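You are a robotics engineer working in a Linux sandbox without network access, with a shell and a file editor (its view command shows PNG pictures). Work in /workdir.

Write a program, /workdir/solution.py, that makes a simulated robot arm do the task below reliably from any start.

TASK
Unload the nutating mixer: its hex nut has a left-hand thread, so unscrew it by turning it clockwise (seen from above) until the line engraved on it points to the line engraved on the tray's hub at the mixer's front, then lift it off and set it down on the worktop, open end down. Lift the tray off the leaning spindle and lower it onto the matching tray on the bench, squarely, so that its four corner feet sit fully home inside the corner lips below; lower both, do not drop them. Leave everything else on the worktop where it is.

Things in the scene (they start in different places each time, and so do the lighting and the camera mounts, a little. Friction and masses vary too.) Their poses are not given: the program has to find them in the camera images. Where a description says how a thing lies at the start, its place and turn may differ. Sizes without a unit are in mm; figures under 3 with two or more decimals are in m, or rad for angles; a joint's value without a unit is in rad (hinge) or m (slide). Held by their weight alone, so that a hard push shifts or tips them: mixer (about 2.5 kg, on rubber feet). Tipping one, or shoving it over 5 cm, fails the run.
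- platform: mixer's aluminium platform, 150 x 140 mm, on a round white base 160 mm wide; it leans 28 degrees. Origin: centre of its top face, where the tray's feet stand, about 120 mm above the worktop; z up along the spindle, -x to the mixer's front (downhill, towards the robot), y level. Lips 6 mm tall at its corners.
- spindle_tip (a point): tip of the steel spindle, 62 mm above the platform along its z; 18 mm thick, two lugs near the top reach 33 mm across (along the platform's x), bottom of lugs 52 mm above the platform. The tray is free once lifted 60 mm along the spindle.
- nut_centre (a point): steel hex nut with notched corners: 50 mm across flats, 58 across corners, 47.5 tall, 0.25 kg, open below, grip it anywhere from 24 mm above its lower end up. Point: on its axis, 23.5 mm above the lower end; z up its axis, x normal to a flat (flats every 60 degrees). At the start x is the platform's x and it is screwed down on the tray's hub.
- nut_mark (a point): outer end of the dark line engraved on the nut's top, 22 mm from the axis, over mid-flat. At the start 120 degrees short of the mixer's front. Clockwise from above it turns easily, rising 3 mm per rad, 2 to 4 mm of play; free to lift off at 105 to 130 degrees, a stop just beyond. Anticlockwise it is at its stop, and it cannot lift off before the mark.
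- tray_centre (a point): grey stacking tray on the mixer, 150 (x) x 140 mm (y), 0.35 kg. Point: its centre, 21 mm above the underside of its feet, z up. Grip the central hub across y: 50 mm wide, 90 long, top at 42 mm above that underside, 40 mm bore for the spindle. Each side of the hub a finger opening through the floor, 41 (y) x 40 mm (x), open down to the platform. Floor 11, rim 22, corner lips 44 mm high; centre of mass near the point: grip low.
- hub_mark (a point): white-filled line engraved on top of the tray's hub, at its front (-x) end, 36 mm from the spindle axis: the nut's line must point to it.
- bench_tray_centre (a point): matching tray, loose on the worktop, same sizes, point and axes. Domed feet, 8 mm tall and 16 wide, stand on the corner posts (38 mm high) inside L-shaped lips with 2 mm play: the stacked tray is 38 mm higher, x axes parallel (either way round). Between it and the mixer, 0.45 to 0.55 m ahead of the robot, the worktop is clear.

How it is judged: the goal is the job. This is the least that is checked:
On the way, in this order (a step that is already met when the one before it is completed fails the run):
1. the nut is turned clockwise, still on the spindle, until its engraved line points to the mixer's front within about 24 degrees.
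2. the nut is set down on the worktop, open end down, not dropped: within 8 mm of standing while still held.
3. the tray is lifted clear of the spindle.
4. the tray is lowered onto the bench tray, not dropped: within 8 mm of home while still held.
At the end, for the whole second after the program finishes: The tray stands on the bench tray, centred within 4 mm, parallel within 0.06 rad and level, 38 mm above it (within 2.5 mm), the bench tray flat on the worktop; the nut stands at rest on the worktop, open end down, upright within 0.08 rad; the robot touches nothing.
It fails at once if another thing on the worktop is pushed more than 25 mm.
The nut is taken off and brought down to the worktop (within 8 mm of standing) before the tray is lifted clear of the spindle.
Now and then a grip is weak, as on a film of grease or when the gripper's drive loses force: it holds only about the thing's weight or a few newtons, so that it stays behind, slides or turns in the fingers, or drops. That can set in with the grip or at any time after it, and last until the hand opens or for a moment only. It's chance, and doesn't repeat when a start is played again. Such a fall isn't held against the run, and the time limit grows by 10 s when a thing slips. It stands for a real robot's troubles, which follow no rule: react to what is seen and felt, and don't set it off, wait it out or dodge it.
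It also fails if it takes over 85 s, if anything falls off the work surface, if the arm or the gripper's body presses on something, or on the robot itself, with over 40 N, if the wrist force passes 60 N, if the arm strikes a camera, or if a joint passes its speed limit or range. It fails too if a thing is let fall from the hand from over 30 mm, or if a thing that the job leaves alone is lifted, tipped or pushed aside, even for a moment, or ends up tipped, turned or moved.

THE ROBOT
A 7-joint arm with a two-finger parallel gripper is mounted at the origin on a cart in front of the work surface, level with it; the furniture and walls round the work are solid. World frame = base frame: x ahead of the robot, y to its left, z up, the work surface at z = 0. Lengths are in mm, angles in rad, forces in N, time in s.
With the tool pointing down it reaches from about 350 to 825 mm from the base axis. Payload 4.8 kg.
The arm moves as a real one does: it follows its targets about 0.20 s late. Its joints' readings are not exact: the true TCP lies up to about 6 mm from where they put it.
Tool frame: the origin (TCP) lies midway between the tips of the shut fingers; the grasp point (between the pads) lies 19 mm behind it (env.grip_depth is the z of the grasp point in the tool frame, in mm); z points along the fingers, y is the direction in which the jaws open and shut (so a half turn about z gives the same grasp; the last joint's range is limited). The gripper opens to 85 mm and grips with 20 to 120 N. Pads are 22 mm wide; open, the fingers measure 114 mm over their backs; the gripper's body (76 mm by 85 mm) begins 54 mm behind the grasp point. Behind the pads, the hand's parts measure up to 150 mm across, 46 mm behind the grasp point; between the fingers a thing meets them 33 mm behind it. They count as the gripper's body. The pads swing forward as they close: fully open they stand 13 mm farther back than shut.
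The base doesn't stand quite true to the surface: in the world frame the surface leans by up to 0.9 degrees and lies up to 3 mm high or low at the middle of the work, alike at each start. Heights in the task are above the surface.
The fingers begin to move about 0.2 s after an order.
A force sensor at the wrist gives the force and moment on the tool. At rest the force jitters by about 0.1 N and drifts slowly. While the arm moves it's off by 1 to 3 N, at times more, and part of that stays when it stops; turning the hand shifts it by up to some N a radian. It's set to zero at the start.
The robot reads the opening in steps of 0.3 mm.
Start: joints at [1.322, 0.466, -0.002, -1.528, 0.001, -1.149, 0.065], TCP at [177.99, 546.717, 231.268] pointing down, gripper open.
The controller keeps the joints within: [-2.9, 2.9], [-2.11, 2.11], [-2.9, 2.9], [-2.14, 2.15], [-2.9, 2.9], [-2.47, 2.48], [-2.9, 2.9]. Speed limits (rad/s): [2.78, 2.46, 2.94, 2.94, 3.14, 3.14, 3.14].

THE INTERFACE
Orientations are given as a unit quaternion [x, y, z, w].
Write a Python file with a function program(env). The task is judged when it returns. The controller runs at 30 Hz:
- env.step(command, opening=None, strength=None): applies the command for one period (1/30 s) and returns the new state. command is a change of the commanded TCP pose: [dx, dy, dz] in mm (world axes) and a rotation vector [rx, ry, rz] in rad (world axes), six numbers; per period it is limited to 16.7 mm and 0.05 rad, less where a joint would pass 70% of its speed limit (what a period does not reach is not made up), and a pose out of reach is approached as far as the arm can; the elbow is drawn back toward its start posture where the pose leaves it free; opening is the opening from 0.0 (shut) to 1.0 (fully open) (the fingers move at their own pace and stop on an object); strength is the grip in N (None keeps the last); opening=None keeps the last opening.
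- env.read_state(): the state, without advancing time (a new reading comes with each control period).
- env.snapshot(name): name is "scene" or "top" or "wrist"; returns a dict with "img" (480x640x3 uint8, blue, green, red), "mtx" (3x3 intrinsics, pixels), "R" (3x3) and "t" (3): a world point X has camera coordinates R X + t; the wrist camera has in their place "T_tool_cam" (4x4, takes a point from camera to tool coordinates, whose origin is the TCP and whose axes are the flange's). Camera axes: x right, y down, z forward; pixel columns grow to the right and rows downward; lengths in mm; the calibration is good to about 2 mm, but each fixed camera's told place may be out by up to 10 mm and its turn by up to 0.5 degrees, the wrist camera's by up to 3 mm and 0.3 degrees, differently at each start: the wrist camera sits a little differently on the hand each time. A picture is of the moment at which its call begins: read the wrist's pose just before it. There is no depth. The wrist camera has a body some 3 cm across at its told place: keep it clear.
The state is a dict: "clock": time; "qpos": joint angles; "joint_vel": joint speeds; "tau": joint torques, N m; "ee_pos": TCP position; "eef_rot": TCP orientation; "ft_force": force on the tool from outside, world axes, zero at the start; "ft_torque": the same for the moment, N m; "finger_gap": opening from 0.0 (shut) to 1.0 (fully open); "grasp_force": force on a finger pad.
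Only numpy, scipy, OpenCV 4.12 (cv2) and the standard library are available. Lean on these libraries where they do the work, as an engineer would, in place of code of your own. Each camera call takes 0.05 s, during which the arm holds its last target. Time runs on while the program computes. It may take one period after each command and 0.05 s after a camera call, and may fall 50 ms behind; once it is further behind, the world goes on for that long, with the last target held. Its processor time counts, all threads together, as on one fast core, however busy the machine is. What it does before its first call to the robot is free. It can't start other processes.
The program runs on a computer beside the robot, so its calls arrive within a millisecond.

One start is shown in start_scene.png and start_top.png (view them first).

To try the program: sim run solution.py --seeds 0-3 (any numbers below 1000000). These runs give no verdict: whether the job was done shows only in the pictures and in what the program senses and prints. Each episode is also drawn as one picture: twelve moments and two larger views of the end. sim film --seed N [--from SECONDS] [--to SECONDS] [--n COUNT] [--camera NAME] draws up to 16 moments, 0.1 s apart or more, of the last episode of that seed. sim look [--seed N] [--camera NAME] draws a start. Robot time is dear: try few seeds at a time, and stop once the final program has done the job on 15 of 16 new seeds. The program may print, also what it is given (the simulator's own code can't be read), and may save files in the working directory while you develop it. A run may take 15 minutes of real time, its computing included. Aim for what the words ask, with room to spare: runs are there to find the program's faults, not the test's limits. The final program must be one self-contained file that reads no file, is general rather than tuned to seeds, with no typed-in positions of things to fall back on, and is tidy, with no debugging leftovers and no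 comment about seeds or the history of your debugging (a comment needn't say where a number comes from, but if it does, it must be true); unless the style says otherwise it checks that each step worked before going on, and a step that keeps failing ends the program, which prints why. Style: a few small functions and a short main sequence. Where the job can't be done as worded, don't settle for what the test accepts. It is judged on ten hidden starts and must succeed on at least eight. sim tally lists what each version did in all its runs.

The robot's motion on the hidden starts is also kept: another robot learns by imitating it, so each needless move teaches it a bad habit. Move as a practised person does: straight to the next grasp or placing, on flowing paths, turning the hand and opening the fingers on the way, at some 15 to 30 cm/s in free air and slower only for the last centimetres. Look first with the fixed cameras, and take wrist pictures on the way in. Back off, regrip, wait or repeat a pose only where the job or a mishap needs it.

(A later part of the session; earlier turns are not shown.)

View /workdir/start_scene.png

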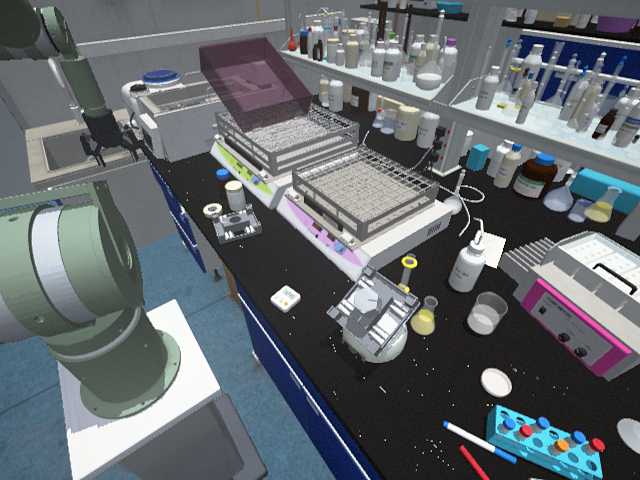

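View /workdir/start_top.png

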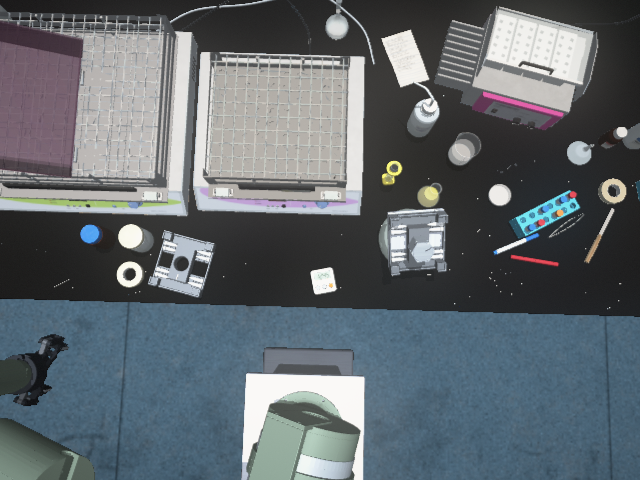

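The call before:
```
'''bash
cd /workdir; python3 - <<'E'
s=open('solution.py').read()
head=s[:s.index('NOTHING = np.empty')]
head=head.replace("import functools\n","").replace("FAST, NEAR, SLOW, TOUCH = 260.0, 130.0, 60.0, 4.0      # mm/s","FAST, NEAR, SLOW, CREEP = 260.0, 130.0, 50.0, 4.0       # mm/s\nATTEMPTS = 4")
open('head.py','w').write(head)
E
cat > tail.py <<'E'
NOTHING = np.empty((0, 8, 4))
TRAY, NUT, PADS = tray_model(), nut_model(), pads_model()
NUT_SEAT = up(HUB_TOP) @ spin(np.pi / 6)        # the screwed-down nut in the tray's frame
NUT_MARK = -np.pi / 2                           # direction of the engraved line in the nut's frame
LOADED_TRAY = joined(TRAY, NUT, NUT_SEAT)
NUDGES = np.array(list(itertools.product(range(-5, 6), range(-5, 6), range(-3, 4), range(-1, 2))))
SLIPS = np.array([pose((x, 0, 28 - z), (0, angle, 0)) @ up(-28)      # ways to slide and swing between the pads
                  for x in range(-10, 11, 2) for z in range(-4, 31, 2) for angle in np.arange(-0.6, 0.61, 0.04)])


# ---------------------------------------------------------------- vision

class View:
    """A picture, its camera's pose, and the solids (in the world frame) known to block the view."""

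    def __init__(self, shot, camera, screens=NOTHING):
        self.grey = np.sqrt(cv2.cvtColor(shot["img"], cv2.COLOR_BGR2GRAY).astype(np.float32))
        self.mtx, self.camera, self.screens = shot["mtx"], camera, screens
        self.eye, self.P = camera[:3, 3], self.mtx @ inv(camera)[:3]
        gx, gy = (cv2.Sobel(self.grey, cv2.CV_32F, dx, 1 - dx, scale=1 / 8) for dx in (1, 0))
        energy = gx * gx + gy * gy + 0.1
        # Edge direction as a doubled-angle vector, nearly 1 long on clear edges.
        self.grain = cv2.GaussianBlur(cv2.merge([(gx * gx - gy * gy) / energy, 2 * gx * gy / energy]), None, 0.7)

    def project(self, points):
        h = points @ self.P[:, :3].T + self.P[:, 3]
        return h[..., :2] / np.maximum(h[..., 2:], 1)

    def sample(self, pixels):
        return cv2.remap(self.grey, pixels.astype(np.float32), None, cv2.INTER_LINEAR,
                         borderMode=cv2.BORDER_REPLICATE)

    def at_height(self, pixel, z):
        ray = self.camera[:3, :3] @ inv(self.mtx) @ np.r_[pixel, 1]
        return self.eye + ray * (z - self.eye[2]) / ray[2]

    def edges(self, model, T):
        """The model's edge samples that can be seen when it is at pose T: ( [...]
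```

View /workdir/a.png

```text
seed 5: ran (26.38 s, 0.22 s of it while the program computed)
  peaks (forces smoothed over 0.04 s; joint_speed as a share of its limit): {'wrist_N': 29.46, 'joint_speed': 0.31}
  printed:
    turned 5.650692341726625 49.49508196721311
    nut landed 1.800459398077324
    tray landed -0.03544913455483112 [-0.96 -0.3  -0.02 -0.    0.   -0.  ]
    end True [-0.932 -0.067 -0.217  0.003  0.002 -0.001]
seed 5 drawn, picture: /workdir/pics/film_22_5.png
0 0.0 LOADED_TRAY 0.66 [ 433.6 -202.1  120.3   -7.7  -28.     0.8] d [ 0.4 -1.   0.3 -0.1  0.   0.2]
0 0.0 LOADED_TRAY 0.66 [ 433.2 -204.3  120.1   -7.4  -27.9   -2.1] d [ 0.1 -0.7  0.1 -0.3  0.1  0.5]
0 0.0 LOADED_TRAY 0.59 [ 435.4 -199.8  119.8   -6.1  -27.9    2.9] d [-0.3 -1.  -0.2  0.9  0.  -1.7]
0 0.0 TRAY 0.71 [460.4 204.8   0.  -18.7   0.    0. ] d [-0.7  1.9  0.   0.  -0.  -0.7]
0 0.0 TRAY 0.71 [460.4 204.7   0.  -18.8   0.    0. ] d [-0.7  1.8  0.   0.  -0.   1.8]
0 0.0 TRAY 0.72 [460.5 204.7   0.  -18.4  -0.    0. ] d [-0.5  1.8  0.   0.  -0.  -3. ]
1 0.27 PADS 0.91 [ 1.5 -0.2  2.2 -0.  -0.  -0. ] d [ 1.5 -0.2  2.2 -0.  -0.  -0. ]
2 3.75 LOADED_TRAY 0.73 [ 432.4 -204.1  113.6   -7.3  -27.2   -0.1] d [-1.2 -1.9 -6.7 -0.7  0.9 -0. ]
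3 4.17 LOADED_TRAY 0.69 [ 432.6 -203.6  113.6   -7.5  -27.1    0. ] d [ 0.2  0.5  0.1  0.1  0.  -0.1]
4 8.72 NUT 0.36 [ 414.1 -201.2  157.7  -92.5   -2.7   27. ] d [-0.  -0.2  0.2 -0.   0.  -0.2]
4 8.72 NUT 0.36 [ 414.1 -201.2  157.7  -92.5   -2.7   27. ] d [-0.  -0.2  0.2 -0.   0.  -0.2]
5 9.5 NUT 0.45 [ 403.  -197.8  173.1  -96.3   -0.9   27.1] d [ 0.1  0.2 -0.3 -0.1  0.1 -0.1]
5 9.5 NUT 0.45 [ 403.  -197.8  173.1  -96.3   -0.9   27.1] d [ 0.1  0.2 -0.3 -0.1  0.1 -0.1]
6 11.85 NUT 0.57 [462.  -25.7 117.9  -7.8  -2.6  -0.3] d [ 0.1  0.   0.4  0.   0.3 -0.1]
7 12.23 NUT 0.59 [501.7  -5.6  47.6  -7.7   0.5  -0.3] d [ 0.2 -0.1 -0.  -0.1 -0.2 -0. ]
8 16.32 TRAY 0.67 [ 432.3 -203.5  113.    -7.1  -27.    -0.2] d [-0.3  0.1 -0.6 -0.1  0.1  0.3]
9 16.7 TRAY 0.66 [ 432.8 -203.   113.3   -7.3  -27.1   -0. ] d [ 0.5  0.5  0.3  0.1 -0.1 -0.1]
10 19.35 TRAY 0.57 [ 412.5 -199.4  150.4   -7.2  -26.7    0.2] d [-0.1  0.2  0.2  0.2  0.1  0.1]
11 21.1 TRAY 0.53 [418.4 127.4 122.9 -14.8  -2.1  -0.7] d [ 0. -0. -0. -0.  0.  0.]
11 21.1 TRAY 0.53 [418.4 127.4 122.9 -14.8  -2.1  -0.7] d [ 0. -0. -0. -0.  0.  0.]
11 21.1 TRAY 0.69 [456.9 205.8  -5.4 -18.3   0.8  -0.2] d [-2.6  2.6  1.2  0.   0.8  0.1]
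12 21.62 TRAY 0.56 [426.7 210.4  85.2 -17.9   0.1  -0.3] d [-0.  -0.  -0.1 -0.  -0.  -0. ]
12 21.62 TRAY 0.67 [456.9 205.5  -5.8 -18.3   1.   -0.1] d [-0.1 -0.4 -0.4  0.2  0.2 -0. ]
13 22.13 TRAY 0.53 [445.6 212.   58.1 -18.6   1.    0. ] d [-0.1 -0.   0.1  0.   0.2 -0. ]
13 22.13 TRAY 0.53 [445.6 212.   58.1 -18.6   1.    0. ] d [-0.1 -0.   0.1  0.   0.2 -0. ]
13 22.13 TRAY 0.69 [456.8 205.3  -5.6 -18.3   1.   -0.2] d [-0.  -0.1  0.2 -0.1  0.1  0. ]
14 22.22 TRAY 0.55 [448.3 211.4  55.1 -18.6   1.1   0.1] d [ 0.  0. -0.  0. -0. -0.]
14 22.22 TRAY 0.55 [448.3 211.4  55.1 -18.6   1.1   0.1] d [ 0.  0. -0.  0. -0. -0.]
14 22.22 TRAY 0.73 [456.9 205.4  -5.6 -18.3   1.   -0.4] d [ 0.   0.   0.  -0.2 -0.  -0. ]
15 25.03 TRAY 0.68 [456.6 205.3  32.2 -18.3   1.1  -0.3] d [ 0.   0.2 -0.2  0.2  0.  -0. ]
0.35 [178. 546. 231.] err [-0. -0.  0.] trim [0. 0. 0.] give [0. 0. 0.] F [-0.   0.1 -0. ] M [0. 0. 0.] gap 84.9 gf 0  [-0.   -1.53 -1.15  0.06]
0.55 [178. 546. 231.] err [0. 0. 0.] trim [ 0.  0. -0.] give [0. 0. 0.] F [-0.7  0.3 -0. ] M [ 0.03  0.03 -0.01] gap 81.6 gf 0  [-0.   -1.53 -1.15  0.06]
0.75 [199. 538. 232.] err [4.1 0.5 1. ] trim [-0.1 -0.  -0. ] give [0. 0. 0.] F [-0.7  1.  -0.1] M [0.04 0.04 0.  ] gap 69.9 gf 0  [-0.01 -1.53 -1.15  0.04]
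0.95 [243. 510. 232.] err [ 5.5 -1.7  1. ] trim [-0.4 -0.  -0.1] give [0. 0. 0.] F [0.2 0.6 0.8] M [-0.01 -0.01  0.01] gap 69.9 gf 0  [-0.05 -1.55 -1.14  0.01]
1.15 [284. 478. 233.] err [ 4.4 -2.6  1.5] trim [-0.6  0.1 -0.1] give [0. 0. 0.] F [-0.1 -0.1  2.1] M [-0.01 -0.01  0.03] gap 69.9 gf 0  [-0.07 -1.57 -1.13 -0.03]
1.35 [322. 443. 233.] err [ 3.4 -2.5  1.3] trim [-0.8  0.2 -0.2] give [0. 0. 0.] F [-0.5 -0.2 -0.9] M [0.   0.02 0.01] gap 69.9 gf 0  [-0.1  -1.59 -1.12 -0.07]
1.55 [356. 405. 233.] err [ 2.4 -2.5  1. ] trim [-0.9  0.3 -0.2] give [0. 0. 0.] F [ 0.7  0.3 -0.4] M [0.02 0.03 0.  ] gap 69.9 gf 0  [-0.13 -1.61 -1.11 -0.11]
1.75 [386. 364. 233.] err [ 1.3 -2.1  0.8] trim [-1.   0.4 -0.3] give [0. 0. 0.] F [-0.4 -0.8  1.7] M [0.02 0.04 0.01] gap 69.9 gf 0  [-0.16 -1.63 -1.09 -0.15]
1.95 [412. 320. 233.] err [ 0.2 -1.4  0.5] trim [-1.   0.5 -0.3] give [0. 0. 0.] F [-0.2 -0.2  0.5] M [0.02 0.04 0.01] gap 69.9 gf 0  [-0.19 -1.66 -1.08 -0.19]
2.15 [434. 273. 234.] err [-0.1 -1.4  0.5] trim [-1.   0.5 -0.3] give [0. 0. 0.] F [0.2 0.6 1.1] M [0.01 0.02 0.01] gap 69.9 gf 0  [-0.22 -1.68 -1.06 -0.23]
2.35 [451. 224. 234.] err [-0.4 -1.4  0.4] trim [-1.   0.6 -0.3] give [0. 0. 0.] F [-1.   0.2  0.1] M [ 0.05  0.05 -0.  ] gap 69.9 gf 0  [-0.25 -1.71 -1.03 -0.27]
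2.55 [463. 174. 235.] err [-0.6 -1.4  0.4] trim [-1.   0.6 -0.4] give [0. 0. 0.] F [ 0.5 -0.3 -0.1] M [0.05 0.06 0.01] gap 69.9 gf 0  [-0.29 -1.75 -1.01 -0.3 ]
2.75 [469. 122. 235.] err [-0.9 -1.4  0.4] trim [-1.   0.7 -0.4] give [0. 0. 0.] F [ 0.4  0.1 -0.4] M [ 0.07  0.04 -0.  ] gap 69.9 gf 0  [-0.32 -1.78 -0.99 -0.34]
2.95 [470.  71. 235.] err [-1.1 -1.4  0.4] trim [-1.   0.7 -0.4] give [0. 0. 0.] F [ 1.5 -0.2  0.4] M [ 0.09  0.04 -0.02] gap 69.9 gf 0  [-0.35 -1.81 -0.96 -0.38]
3.15 [465.  19. 236.] err [-1.4 -1.3  0.4] trim [-0.9  0.8 -0.4] give [0. 0. 0.] F [ 0.1 -1.5  0.2] M [0.07 0.02 0.  ] gap 69.9 gf 0  [-0.38 -1.85 -0.93 -0.41]
3.35 [453. -32. 236.] err [-1.7 -1.2  0.4] trim [-0.9  0.8 -0.4] give [0. 0. 0.] F [1.2 0.3 0.8] M [ 0.09  0.05 -0.  ] gap 69.9 gf 0  [-0.42 -1.89 -0.9  -0.45]
3.55 [436. -82. 237.] err [-2.  -1.9  0.5] trim [-0.8  0.9 -0.4] give [0. 0. 0.] F [ 1.1 -1.4  0.1] M [0.08 0.04 0.  ] gap 69.9 gf 0  [-0.46 -1.93 -0.87 -0.49]
3.75 [ 413. -129.  237.] err [-2.7 -2.   0.4] trim [-0.8  0.9 -0.4] give [0. 0. 0.] F [ 1.  -1.1 -0.3] M [0.08 0.08 0.02] gap 69.9 gf 0  [-0.51 -1.97 -0.84 -0.52]
4.00 [ 384. -173.  238.] err [-3.8 -3.1  0.5] trim [ 0.3  2.2 -0.5] give [0. 0. 0.] F [ 1.6  0.1 -0.1] M [ 0.08  0.04 -0.  ] gap 69.9 gf 0  [-0.56 -2.01 -0.8  -0.56]
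4.25 [ 373. -197.  229.] err [ 4.9  0.1 -2.8] trim [ 0.3  2.1 -0.5] give [0. 0. 0.] F [1.2 0.5 0.5] M [ 0.08  0.08 -0.01] gap 69.9 gf 0  [-0.58 -2.03 -0.75 -0.58]
4.45 [ 378. -199.  208.] err [ 1.8  1.3 -2.3] trim [ 0.2  2.1 -0.4] give [0. 0. 0.] F [1.4 1.8 0.4] M [ 0.16  0.06 -0.01] gap 69.9 gf 0  [-0.56 -2.04 -0.71 -0.6 ]
4.65 [ 388. -199.  186.] err [ 0.9  2.3 -2.9] trim [ 0.1  2.1 -0.3] give [0. 0. 0.] F [ 1.7  1.3 -1.1] M [ 0.16  0.03 -0.01] gap 69.9 gf 0  [-0.53 -2.04 -0.66 -0.61]
4.85 [ 396. -201.  169.] err [-0.7  2.2 -0.6] trim [ 0.1  2.  -0.3] give [0. 0. 0.] F [ 0.1  1.2 -1.2] M [ 0.15  0.04 -0.01] gap 69.9 gf 0  [-0.51 -2.04 -0.62 -0.63]
5.05 [ 401. -201.  160.] err [-0.6  2.3  0.5] trim [ 0.2  1.7 -0.2] give [0. 0. 0.] F [ 0.8  1.3 -0.8] M [ 0.18  0.03 -0.02] gap 69.9 gf 0  [-0.49 -2.04 -0.6  -0.63]
5.25 [ 403. -201.  157.] err [-0.6  2.3  0.9] trim [ 0.4  1.2 -0.5] give [0. 0. 0.] F [ 1.   0.8 -0.1] M [ 0.15  0.05 -0.01] gap 69.9 gf 0  [-0.49 -2.04 -0.59 -0.64]
5.45 [ 403. -202.  157.] err [-0.4  1.9  0.3] trim [ 0.5  0.5 -0.7] give [0. 0. 0.] F [ 0.1 -0.1 -0.5] M [ 0.13  0.02 -0.01] gap 69.9 gf 0 S [-0.49 -2.04 -0.59 -0.64]
5.65 [ 403. -203.  156.] err [-0.5  0.9 -0.4] trim [ 0.7  0.  -0.6] give [ 0.  -0.1  0.1] F [ -2.4 -11.8  25.8] M [-2.94 -0.39 -0.57] gap 49.5 gf 29 S [-0.49 -2.04 -0.59 -0.64]
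5.85 [ 402. -203.  156.] err [-0.7  0.3 -0.6] trim [ 0.9 -0.1 -0.5] give [ 0.  -0.2  1.3] F [-0.4  4.2 27.3] M [ 0.16 -0.42  0.24] gap 49.5 gf 28 S [-0.49 -2.04 -0.59 -0.64]
6.05 [ 402. -202.  156.] err [-0.6  0.9 -1.6] trim [ 0.9 -0.2 -0.4] give [ 0.  -0.1  2.4] F [ 6.2 -2.   0.6] M [-0.25 -1.05  0.14] gap 49.5 gf 31 S [-0.48 -2.02 -0.61 -0.63]
6.25 [ 402. -201.  158.] err [-0.3  0.9 -1.8] trim [ 0.9 -0.2 -0.4] give [ 0.4 -0.2  2. ] F [  6.   -0.8 -16.4] M [ 0.37 -0.59  0.13] gap 49.5 gf 34 S [-0.47 -1.99 -0.67 -0.6 ]
6.45 [ 402. -201.  158.] err [-0.4  0.6 -1.9] trim [ 0.9 -0.2 -0.3] give [ 0.8 -0.2  0.9] F [ 3.1 -0.6 -7.9] M [ 0.12 -0.35  0.01] gap 49.5 gf 35 S [-0.45 -1.95 -0.72 -0.56]
6.65 [ 402. -200.  158.] err [-0.7  0.2 -1.6] trim [ 1.  -0.2 -0.3] give [ 0.9 -0.2  0.7] F [ 3.   0.6 -1. ] M [ 0.15 -0.38  0.03] gap 49.5 gf 35 S [-0.44 -1.92 -0.77 -0.51]
6.85 [ 402. -199.  158.] err [-0.4  0.3 -1.6] trim [ 1.  -0.2 -0.3] give [ 1.  -0.2  0.7] F [ 3.1  1.4 -2.5] M [ 0.19 -0.45  0.01] gap 49.5 gf 35 S [-0.42 -1.9  -0.81 -0.46]
7.05 [ 402. -198.  158.] err [-0.3  0.3 -1.6] trim [ 1.  -0.2 -0.2] give [ 1.1 -0.2  0.6] F [ 2.6  0.8 -1.4] M [ 0.16 -0.45 -0.01] gap 49.5 gf 35 S [-0.4  -1.89 -0.85 -0.41]
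7.25 [ 403. -197.  159.] err [-0.2  0.2 -1.5] trim [ 1.  -0.2 -0.2] give [ 1.1 -0.2  0.6] F [ 2.7 -0.2 -0.2] M [ 0.06 -0.47 -0.03] gap 49.5 gf 35 S [-0.39 -1.88 -0.88 -0.35]
7.45 [ 403. -196.  159.] err [-0.1  0.2 -1.4] trim [ 1.  -0.2 -0.1] give [ 1.2 -0.2  0.6] F [ 2.6 -0.7 -1.1] M [-0.06 -0.46 -0.07] gap 49.5 gf 35 S [-0.37 -1.87 -0.91 -0.3 ]
7.65 [ 404. -195.  161.] err [ 0.1  0.3 -0.5] trim [ 1.  -0.3 -0.1] give [ 1.3 -0.2  0.5] F [-0.1 -0.8 -3. ] M [-0.29  0.19 -0.05] gap 49.5 gf 35 S [-0.36 -1.87 -0.93 -0.24]
7.85 [ 408. -195.  163.] err [ 2.9 -0.9  1.2] trim [ 1.  -0.3 -0.1] give [ 1.2 -0.1  0.2] F [-3.6  6.  -8.1] M [0.83 1.1  0.5 ] gap 49.5 gf 35 S [-0.34 -1.87 -0.95 -0.18]
8.05 [ 410. -196.  164.] err [ 4.3 -2.3  1.7] trim [ 0.8 -0.2 -0.2] give [ 0.8  0.4 -0.3] F [-4.8  7.1 -5.4] M [0.93 1.45 0.69] gap 49.5 gf 35 S [-0.33 -1.88 -0.96 -0.12]
8.25 [ 409. -194.  164.] err [ 3.8 -1.7  0.9] trim [ 0.7 -0.1 -0.2] give [ 0.4  1.  -0.5] F [-5.1  9.2  4.4] M [1.59 0.66 0.88] gap 49.5 gf 36 S [-0.32 -1.9  -0.97 -0.07]
8.45 [ 410. -194.  164.] err [ 3.8 -1.9  0.4] trim [ 0.5 -0.1 -0.2] give [-0.   1.6  0.3] F [-6.3  8.1 15.5] M [ 2.02 -0.13  1.03] gap 49.5 gf 37 S [-0.32 -1.92 -0.97 -0.02]
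8.65 [ 410. -193.  165.] err [ 3.8 -2.  -0.2] trim [ 0.4  0.  -0.2] give [-0.5  2.1  1.1] F [-3.   2.8  3.5] M [0.52 0.37 0.42] gap 49.5 gf 36 S [-0.32 -1.94 -0.98  0.03]
8.90 [ 408. -190.  166.] err [ 2.1  0.2 -0.6] trim [ 0.1  0.1 -0.2] give [-0.5  2.1  1.1] F [ 1.9 -4.8 -2.2] M [-0.96  0.09 -0.54] gap 49.5 gf 35 S [-0.32 -1.97 -0.98  0.07]
9.10 [ 407. -190.  169.] err [1.2 0.  1.2] trim [-0.4  0.1 -0.2] give [-0.4  1.9  1. ] F [-0.7 -1.7 -2.4] M [-0.46  0.42 -0.14] gap 49.5 gf 35 S [-0.32 -1.97 -0.98  0.07]
9.30 [ 405. -189.  174.] err [1.7 1.1 1.6] trim [-0.7 -0.1 -0.6] give [-0.4  1.9  0.9] F [-0.3 -1.2 -2.1] M [-0.35  0.45 -0.07] gap 49.5 gf 35 S [-0.33 -1.98 -0.98  0.08]
9.50 [ 400. -190.  181.] err [-0.2  0.4  1.7] trim [-0.8 -0.2 -0.8] give [-0.4  1.9  0.8] F [-0.4 -1.7 -3. ] M [-0.39  0.49 -0.08] gap 49.5 gf 35 S [-0.33 -1.98 -1.    0.1 ]
9.75 [ 391. -190.  194.] err [-2.8 -0.6  2.1] trim [-0.5 -0.2 -1.2] give [-0.4  1.5  0.7] F [-0.1 -1.9 -2.5] M [-0.39  0.48 -0.09] gap 49.5 gf 35  [-0.34 -1.98 -1.02  0.12]
9.95 [ 383. -181.  200.] err [-6.2  3.5 -3.3] trim [-0.3 -0.2 -1.2] give [-0.3  1.3  0.6] F [-1.8 -1.2 -2.9] M [-0.42  0.51 -0.07] gap 49.5 gf 35  [-0.34 -1.97 -1.04  0.13]
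10.15 [ 386. -165.  201.] err [-5.7  2.3 -1.8] trim [-0.1 -0.3 -1.1] give [-0.3  1.1  0.5] F [-0.3 -1.3 -2. ] M [-0.44  0.34 -0.09] gap 49.5 gf 35  [-0.31 -1.94 -1.06  0.13]
10.35 [ 390. -148.  202.] err [-5.5  1.7 -0.6] trim [-0.1 -0.3 -1.1] give [-0.2  0.9  0.4] F [-1.1 -0.4 -2.2] M [-0.43  0.23 -0.04] gap 49.5 gf 35  [-0.26 -1.9  -1.08  0.13]
10.55 [ 394. -130.  202.] err [-5.2  0.9  0.8] trim [ 0.  -0.4 -1.1] give [-0.2  0.7  0.3] F [-0.4 -1.  -2.4] M [-0.43  0.11 -0.06] gap 49.5 gf 35  [-0.21 -1.87 -1.1   0.13]
10.75 [ 398. -112.  202.] err [-5.3  0.3  0.9] trim [ 0.1 -0.4 -1.1] give [-0.1  0.6  0.3] F [ 0.4 -0.2 -2.7] M [-0.36  0.01 -0.03] gap 49.5 gf 35  [-0.16 -1.85 -1.13  0.13]
10.95 [401. -95. 201.] err [-5.3 -0.4  0.9] trim [ 0.2 -0.4 -1.1] give [-0.1  0.5  0.2] F [ 0.2 -0.2 -2.3] M [-0.31 -0.11 -0.06] gap 49.5 gf 35  [-0.11 -1.82 -1.16  0.12]
11.15 [405. -77. 200.] err [-5.1 -1.1  1.1] trim [ 0.2 -0.4 -1.1] give [-0.1  0.4  0.2] F [ 0.9 -0.3 -2.9] M [-0.24 -0.21 -0.03] gap 49.5 gf 35  [-0.07 -1.8  -1.19  0.11]
11.35 [410. -60. 199.] err [-4.4 -1.8  0.8] trim [ 0.3 -0.3 -1.1] give [-0.1  0.4  0.2] F [ 0.4 -0.3 -2.5] M [-0.14 -0.27 -0.03] gap 49.5 gf 35  [-0.02 -1.79 -1.21  0.1 ]
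11.55 [423. -44. 187.] err [ 0.5 -1.2 -0.2] trim [ 0.4 -0.3 -1.1] give [-0.1  0.3  0.1] F [ 0.  -0.5 -1. ] M [-0.02 -0.3  -0.04] gap 49.5 gf 35  [ 0.01 -1.76 -1.22  0.09]
11.75 [442. -31. 150.] err [-3.4 -2.1  2.3] trim [ 0.4 -0.3 -1.2] give [-0.1  0.2  0.1] F [-0.9 -1.1 -3.7] M [-0.08 -0.34  0.  ] gap 49.5 gf 35  [ 0.04 -1.7  -1.22  0.12]
12.00 [471. -15.  94.] err [ 0.2 -0.1 -9.5] trim [ 0.3 -0.3 -0.8] give [-0.   0.2  0.1] F [ 0.8 -0.6 -3.3] M [-0.04 -0.45 -0.03] gap 49.5 gf 35  [ 0.08 -1.61 -1.22  0.15]
12.20 [491.  -6.  62.] err [-3.4 -3.7  0.1] trim [ 0.4 -0.2 -0.5] give [-0.   0.2  0.1] F [ 1.4 -0.4 -1.4] M [-0.02 -0.48 -0.03] gap 49.5 gf 35  [ 0.1  -1.54 -1.22  0.18]
12.45 [498.   0.  35.] err [-4.9 -2.4 -2.1] trim [ 0.8  0.  -0.3] give [-0.   0.2  0.1] F [-1.1 -0.5 -2.2] M [-0.08 -0.51 -0.03] gap 49.5 gf 35 S [ 0.11 -1.5  -1.21  0.18]
12.65 [504.   2.  27.] err [ 1.  -0.4  4. ] trim [ 1.2  0.3 -0.4] give [-0.   0.2  0.1] F [-1.1 -0.7 -0.9] M [-0.07 -0.45 -0.  ] gap 49.5 gf 35 S [ 0.11 -1.5  -1.19  0.18]
12.85 [504.   3.  18.] err [1.5 0.4 1.8] trim [ 0.8  0.3 -1.2] give [-0.   0.2  0.1] F [-1.1 -0.1 -1. ] M [-0.06 -0.45 -0.02] gap 49.5 gf 35 S [ 0.11 -1.5  -1.18  0.18]
13.05 [503.   3.  12.] err [ 0.3  0.7 -1.1] trim [ 0.6  0.1 -1.2] give [-0.   0.2  0.1] F [-1.3 -0.  -1.5] M [-0.08 -0.46 -0.02] gap 49.5 gf 35 S [ 0.11 -1.5  -1.17  0.18]
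13.25 [503.   3.  10.] err [ 1.2  0.8 -0.3] trim [ 0.5 -0.1 -1. ] give [-0.   0.2  0.1] F [-1.4 -0.4 -1.4] M [-0.09 -0.47 -0.02] gap 49.5 gf 35 S [ 0.11 -1.5  -1.17  0.18]
13.45 [503.   4.   8.] err [1.3 1.6 0. ] trim [ 0.1 -0.4 -1. ] give [-0.   0.2  0.1] F [-1.1 -0.3 -1.4] M [-0.1  -0.46 -0.01] gap 49.5 gf 35 S [ 0.11 -1.5  -1.16  0.18]
13.65 [503.   4.   6.] err [ 0.7  1.3 -0.5] trim [-0.2 -0.9 -0.9] give [-0.   0.2  0.1] F [-1.3 -0.2 -1.4] M [-0.06 -0.46 -0.01] gap 49.5 gf 35 S [ 0.11 -1.5  -1.16  0.18]
13.85 [503.   2.   6.] err [ 0.6 -0.5 -0.1] trim [-0.4 -1.1 -0.8] give [-0.   0.2  0.1] F [-1.2 -0.2 -1.4] M [-0.09 -0.48 -0.02] gap 49.5 gf 35 S [ 0.11 -1.5  -1.16  0.18]
14.05 [503.   1.   5.] err [ 0.7 -1.   0.2] trim [-0.6 -0.8 -0.8] give [-0.   0.2  0.1] F [-0.9 -0.4 -1.3] M [-0.08 -0.46 -0.02] gap 49.5 gf 35 S [ 0.11 -1.5  -1.16  0.18]
14.25 [503.   1.   4.] err [ 0.5 -1.   0. ] trim [-0.8 -0.5 -0.8] give [-0.   0.2  0.1] F [-0.8 -0.3 -1.2] M [-0.07 -0.46 -0.03] gap 49.5 gf 35 S [ 0.11 -1.5  -1.16  0.18]
14.45 [503.   2.   4.] err [ 0.4 -0.8  0.4] trim [-1.  -0.2 -0.9] give [0. 0. 0.] F [ 3.2  0.3 15.4] M [ 0.41 -0.09 -0.19] gap 49.5 gf 37  [ 0.11 -1.5  -1.16  0.18]
14.65 [502.   2.   4.] err [ 0.3 -0.8 -0. ] trim [-1.1  0.  -1. ] give [0. 0. 0.] F [-0.7 -0.   1. ] M [-0.06 -0.33 -0.03] gap 62.5 gf 0  [ 0.11 -1.5  -1.16  0.18]
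14.85 [502.   3.   4.] err [ 0.1  0.2 -0.4] trim [-1.1  0.2 -0.9] give [0. 0. 0.] F [-1.4 -0.   1.2] M [-0.03 -0.29 -0.02] gap 69.9 gf 0  [ 0.11 -1.5  -1.16  0.18]
15.05 [499.   3.  15.] err [-3.5  0.3 -2.6] trim [-1.   0.1 -0.7] give [0. 0. 0.] F [-1.6  0.7  0.6] M [-0.06 -0.31 -0.  ] gap 69.9 gf 0  [ 0.1  -1.5  -1.18  0.18]
15.25 [502.   3.  45.] err [-1.   0.1  2. ] trim [-0.9  0.1 -0.6] give [0. 0. 0.] F [-2.8 -0.   1.3] M [-0.03 -0.3  -0.04] gap 69.9 gf 0  [ 0.1  -1.5  -1.22  0.18]
15.45 [494.  -4.  79.] err [ 0.1 -1.   4.6] trim [-0.9  0.1 -0.8] give [0. 0. 0.] F [-1.  -0.4  0.6] M [-0.06 -0.31 -0.01] gap 69.9 gf 0  [ 0.08 -1.55 -1.22  0.16]
15.65 [469. -17. 121.] err [ 0.4 -0.8  5.5] trim [-0.9  0.1 -0.8] give [0. 0. 0.] F [-0.8 -1.4  1.1] M [-0.05 -0.26 -0.03] gap 69.9 gf 0  [ 0.04 -1.66 -1.18  0.13]
15.85 [444. -31. 167.] err [ 1.6 -0.7  8.1] trim [-0.9  0.2 -1. ] give [0. 0. 0.] F [-0.3 -1.3  0.8] M [-0.04 -0.19 -0.03] gap 69.9 gf 0  [-0.01 -1.76 -1.15  0.1 ]
16.05 [425. -50. 200.] err [ 5.3 -2.6  4.8] trim [-1.   0.2 -1.2] give [0. 0. 0.] F [-1.9  0.4  1.7] M [-0.01 -0.11 -0.02] gap 69.9 gf 0  [-0.06 -1.84 -1.11  0.06]
16.25 [413. -88. 205.] err [ 5.1 -0.2  5.6] trim [-1.3  0.3 -1.5] give [0. 0. 0.] F [-1.8 -1.   1.3] M [-0.02 -0.06 -0.02] gap 69.9 gf 0  [-0.11 -1.92 -1.   -0.04]
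16.50 [ 398. -145.  202.] err [ 0.4 -6.5  4.2] trim [-1.3  0.9 -1.8] give [0. 0. 0.] F [-1.5  0.2  1.6] M [-0.03  0.03 -0.03] gap 69.9 gf 0  [-0.18 -2.01 -0.85 -0.21]
16.70 [ 394. -180.  197.] err [5.  5.3 3.7] trim [-1.4  0.9 -1.8] give [0. 0. 0.] F [-2.3 -1.1  1.1] M [-0.05  0.13 -0.02] gap 69.9 gf 0  [-0.21 -2.05 -0.75 -0.36]
16.95 [ 399. -198.  179.] err [4.  1.2 3.8] trim [-1.7  0.8 -2. ] give [0. 0. 0.] F [0.3 0.3 0.9] M [-0.03  0.11 -0.02] gap 69.9 gf 0  [-0.21 -2.06 -0.67 -0.43]
17.15 [ 406. -198.  151.] err [ 0.1  2.2 -3. ] trim [-1.7  0.7 -2. ] give [0. 0. 0.] F [1.9 0.4 0.6] M [-0.    0.09 -0.01] gap 69.9 gf 0  [-0.19 -2.07 -0.62 -0.45]
17.35 [ 412. -199.  129.] err [-4.   2.3 -4.6] trim [-1.6  0.6 -1.8] give [0. 0. 0.] F [0.6 0.8 0.4] M [ 0.01  0.1  -0.02] gap 69.9 gf 0  [-0.17 -2.07 -0.58 -0.46]
17.55 [ 417. -199.  121.] err [-4.4  2.1 -2.5] trim [-1.1  0.4 -1.4] give [0. 0. 0.] F [0.3 0.5 0.7] M [-0.03  0.09 -0.01] gap 69.9 gf 0  [-0.16 -2.07 -0.55 -0.46]
17.75 [ 420. -200.  118.] err [-4.2  2.1 -1. ] trim [-0.  -0.2 -1. ] give [0. 0. 0.] F [ 0.7  1.2 -1. ] M [-0.    0.12  0.  ] gap 69.9 gf 0  [-0.16 -2.07 -0.54 -0.47]
17.95 [ 424. -201.  119.] err [-0.2  0.4  0.2] trim [ 0.7 -0.5 -0.9] give [0. 0. 0.] F [0.9 0.2 0.3] M [ 0.    0.08 -0.03] gap 69.9 gf 0 S [-0.16 -2.06 -0.54 -0.47]
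18.15 [ 425. -202.  119.] err [ 0.6 -0.   0. ] trim [ 0.6 -0.6 -0.9] give [0. 0. 0.] F [0.3 0.2 0.3] M [-0.03  0.09 -0.01] gap 57.2 gf 0 S [-0.16 -2.06 -0.54 -0.47]
18.35 [ 425. -202.  119.] err [ 0.7 -0.1 -0.1] trim [ 0.4 -0.6 -0.9] give [-0.3  0.3  0.7] F [-5.9  5.9 15.5] M [1.1  0.68 0.22] gap 49.5 gf 33 S [-0.16 -2.06 -0.54 -0.47]
18.55 [ 425. -202.  119.] err [ 1.2 -0.4 -1.3] trim [ 0.1 -0.5 -0.8] give [-0.7  0.7  1.8] F [-5.9  5.9 14. ] M [1.07 0.72 0.21] gap 49.5 gf 32 S [-0.16 -2.06 -0.54 -0.47]
18.75 [ 422. -201.  122.] err [ 1.5  0.  -3.2] trim [-0.3 -0.5 -0.3] give [-0.8  0.8  1.9] F [ 0.6  0.2 -4.4] M [ 0.02  0.27 -0.02] gap 49.5 gf 32 S [-0.16 -2.06 -0.56 -0.47]
18.95 [ 420. -202.  134.] err [ 2.6 -1.6  2.1] trim [-0.5 -0.4 -0.1] give [-0.8  0.8  1.7] F [ 0.6  1.  -3.5] M [ 0.02  0.25 -0.02] gap 49.5 gf 32 S [-0.17 -2.06 -0.57 -0.46]
19.15 [ 416. -201.  143.] err [ 2.3 -0.9  4.1] trim [-0.9 -0.2 -0.6] give [-0.7  0.8  1.5] F [ 0.4  0.6 -4. ] M [ 0.02  0.24 -0.  ] gap 49.5 gf 32 S [-0.18 -2.06 -0.59 -0.46]
19.35 [ 404. -199.  155.] err [-1.5  0.2  1.2] trim [-1.  -0.2 -0.8] give [-0.7  0.9  1.3] F [ 3.2  0.9 -3.7] M [-0.02 -0.15 -0.03] gap 49.5 gf 32 S [-0.19 -2.07 -0.63 -0.45]
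19.60 [ 395. -197.  178.] err [-1.3  1.   4.4] trim [-0.8 -0.2 -1.1] give [-0.6  0.7  1.1] F [ 0.8  0.4 -3.6] M [-0.06  0.21 -0.03] gap 49.5 gf 32  [-0.21 -2.07 -0.68 -0.43]
19.80 [ 384. -177.  185.] err [-7.4  7.1 -3.4] trim [-0.6 -0.4 -1.1] give [-0.5  0.6  0.9] F [-0.1  0.5 -4.2] M [-0.09  0.35 -0.03] gap 49.5 gf 32  [-0.21 -2.06 -0.75 -0.33]
20.00 [ 395. -134.  192.] err [-6.1  3.1  1.4] trim [-0.  -0.9 -1. ] give [-0.4  0.5  0.7] F [ 0.7 -0.3 -2.6] M [-0.04  0.02 -0.03] gap 49.5 gf 32  [-0.18 -2.01 -0.87 -0.17]
20.20 [407. -86. 193.] err [-5.4  1.3  0.7] trim [ 0.  -0.9 -1. ] give [-0.3  0.4  0.6] F [ 0.3 -0.1 -3.7] M [-0.05 -0.09 -0.01] gap 49.5 gf 32  [-0.13 -1.92 -1.   -0.03]
20.40 [416. -39. 186.] err [-4.1 -2.  -2.5] trim [ 0.1 -0.9 -1. ] give [-0.3  0.3  0.5] F [ 2.1  0.7 -3.3] M [-0.03 -0.28 -0.01] gap 49.5 gf 32  [-0.09 -1.86 -1.07  0.1 ]
20.60 [416.   8. 172.] err [-4.7 -3.9 -0.6] trim [ 0.2 -0.8 -0.9] give [-0.2  0.3  0.4] F [ 0.9  0.9 -3.6] M [-0.06 -0.27  0.  ] gap 49.5 gf 32  [-0.06 -1.86 -1.08  0.21]
20.80 [413.  56. 157.] err [-6.1 -4.6  1.7] trim [ 0.5 -0.6 -0.9] give [-0.2  0.2  0.4] F [-0.8 -0.3 -4.6] M [-0.08 -0.3  -0.  ] gap 49.5 gf 32  [-0.03 -1.85 -1.08  0.32]
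21.00 [413. 104. 140.] err [-5.3 -5.1  1.7] trim [ 0.8 -0.3 -1. ] give [-0.2  0.2  0.3] F [ 1.2 -0.2 -3.4] M [-0.1  -0.37 -0.02] gap 49.5 gf 32  [-0.01 -1.83 -1.07  0.43]
21.25 [413. 162. 118.] err [-4.8  3.8 -2.3] trim [ 1.1 -0.3 -1. ] give [-0.1  0.2  0.2] F [ 1.8  1.3 -2. ] M [-0.04 -0.38 -0.03] gap 49.5 gf 32  [ 0.03 -1.79 -1.05  0.55]
21.45 [414. 196. 105.] err [-2.9 -8.5  1.3] trim [ 1.3 -0.1 -1. ] give [-0.1  0.1  0.2] F [ 1.3  0.4 -4.3] M [-0.07 -0.38 -0.05] gap 49.5 gf 32  [ 0.05 -1.76 -1.05  0.61]
21.70 [425. 215.  87.] err [ 2.6 -1.5 -3.9] trim [ 1.4  0.5 -1.1] give [-0.1  0.1  0.2] F [ 0.8  0.5 -3.9] M [-0.08 -0.44 -0.05] gap 49.5 gf 32  [ 0.06 -1.73 -1.03  0.63]
21.90 [432. 215.  75.] err [ 0.7  0.5 -2.3] trim [ 1.3  0.5 -0.7] give [-0.1  0.1  0.1] F [ 0.6  0.9 -3.5] M [-0.13 -0.4  -0.03] gap 49.5 gf 32  [ 0.07 -1.71 -1.02  0.63]
22.10 [440. 214.  67.] err [1.5 1.6 0.4] trim [ 1.1  0.4 -0.6] give [-0.1  0.1  0.1] F [ 1.4  0.4 -3.7] M [-0.15 -0.43 -0.03] gap 49.5 gf 32  [ 0.07 -1.69 -1.02  0.62]
22.40 [448. 210.  59.] err [ 2.6  0.4 -1.9] trim [ 0.5  0.2 -0.3] give [-0.1  0.1  0.1] F [-0.8 -0.3  0.5] M [-0.16 -0.41 -0.02] gap 49.5 gf 32 S [ 0.08 -1.67 -1.02  0.61]
22.60 [453. 208.  55.] err [0.9 1.1 0.7] trim [ 0.1  0.1 -0.1] give [-0.1  0.1  0.1] F [-0.7 -0.7  0.6] M [-0.13 -0.42 -0.01] gap 49.5 gf 32 S [ 0.08 -1.67 -1.01  0.61]
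22.80 [453. 207.  50.] err [0.1 0.5 0.4] trim [ 0.  -0.2 -0.3] give [-0.1  0.1  0.1] F [-0.7 -0.4  0.1] M [-0.11 -0.41 -0.02] gap 49.5 gf 32 S [ 0.08 -1.66 -1.01  0.61]
23.00 [454. 207.  48.] err [0.7 0.6 0.5] trim [-0.1 -0.3 -0.4] give [-0.1  0.1  0.1] F [-0.5 -0.5 -0.4] M [-0.13 -0.42 -0.02] gap 49.5 gf 32 S [ 0.08 -1.66 -1.    0.61]
23.20 [454. 208.  46.] err [1.4 1.  0.9] trim [-0.4 -0.5 -0.6] give [-0.1  0.1  0.1] F [-0.9 -0.6 -0. ] M [-0.15 -0.43 -0.02] gap 49.5 gf 32 S [ 0.08 -1.66 -1.    0.61]
23.40 [455. 208.  44.] err [1.8 0.7 0.7] trim [-0.9 -0.8 -0.8] give [-0.1  0.1  0.1] F [-0.8 -0.8  0.5] M [-0.13 -0.39 -0.02] gap 49.5 gf 32 S [ 0.08 -1.66 -1.    0.61]
23.60 [455. 207.  43.] err [2.2 0.6 0.6] trim [-1.4 -1.  -1. ] give [-0.1  0.1  0.1] F [-1.  -0.7  0.2] M [-0.15 -0.4  -0.02] gap 49.5 gf 32 S [ 0.08 -1.66 -0.99  0.61]
23.80 [453. 207.  41.] err [-0.3 -0.2  0. ] trim [-1.8 -1.1 -1.1] give [-0.1  0.1  0.1] F [-0.5 -1.1  0. ] M [-0.13 -0.39 -0.02] gap 49.5 gf 32 S [ 0.08 -1.67 -0.99  0.61]
24.00 [452. 207.  40.] err [-0.9 -0.4  0. ] trim [-1.6 -1.  -1.1] give [0. 0. 0.] F [ 1.8 -1.2 12.6] M [ 0.55 -0.11 -0.15] gap 49.5 gf 33  [ 0.08 -1.67 -0.99  0.61]
24.20 [452. 207.  40.] err [-1.  -0.2 -0.4] trim [-1.3 -0.9 -1.1] give [0. 0. 0.] F [-0.7 -1.1  4.3] M [-0.11 -0.24 -0.01] gap 62.5 gf 0  [ 0.08 -1.67 -0.99  0.61]
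24.40 [452. 206.  40.] err [-0.8 -0.5 -0.7] trim [-1.1 -0.8 -1. ] give [0. 0. 0.] F [-0.9 -0.7  3.9] M [-0.11 -0.23 -0.  ] gap 69.9 gf 0  [ 0.08 -1.67 -0.99  0.61]
24.60 [447. 205.  51.] err [-6.5 -2.3 -3.4] trim [-0.8 -0.6 -0.7] give [0. 0. 0.] F [-1.1 -0.9  3.3] M [-0.11 -0.25 -0.01] gap 69.9 gf 0  [ 0.08 -1.67 -1.02  0.61]
24.80 [451. 206.  81.] err [-3.1 -0.6  1.4] trim [-0.3 -0.5 -0.6] give [0. 0. 0.] F [-0.4 -0.5  3.4] M [-0.11 -0.26 -0.04] gap 69.9 gf 0  [ 0.08 -1.66 -1.07  0.62]
25.00 [456. 209. 106.] err [1.6 1.5 2.4] trim [-0.3 -0.5 -0.7] give [0. 0. 0.] F [-0.9 -0.6  4.7] M [-0.07 -0.22 -0.  ] gap 69.9 gf 0  [ 0.08 -1.64 -1.11  0.63]
```

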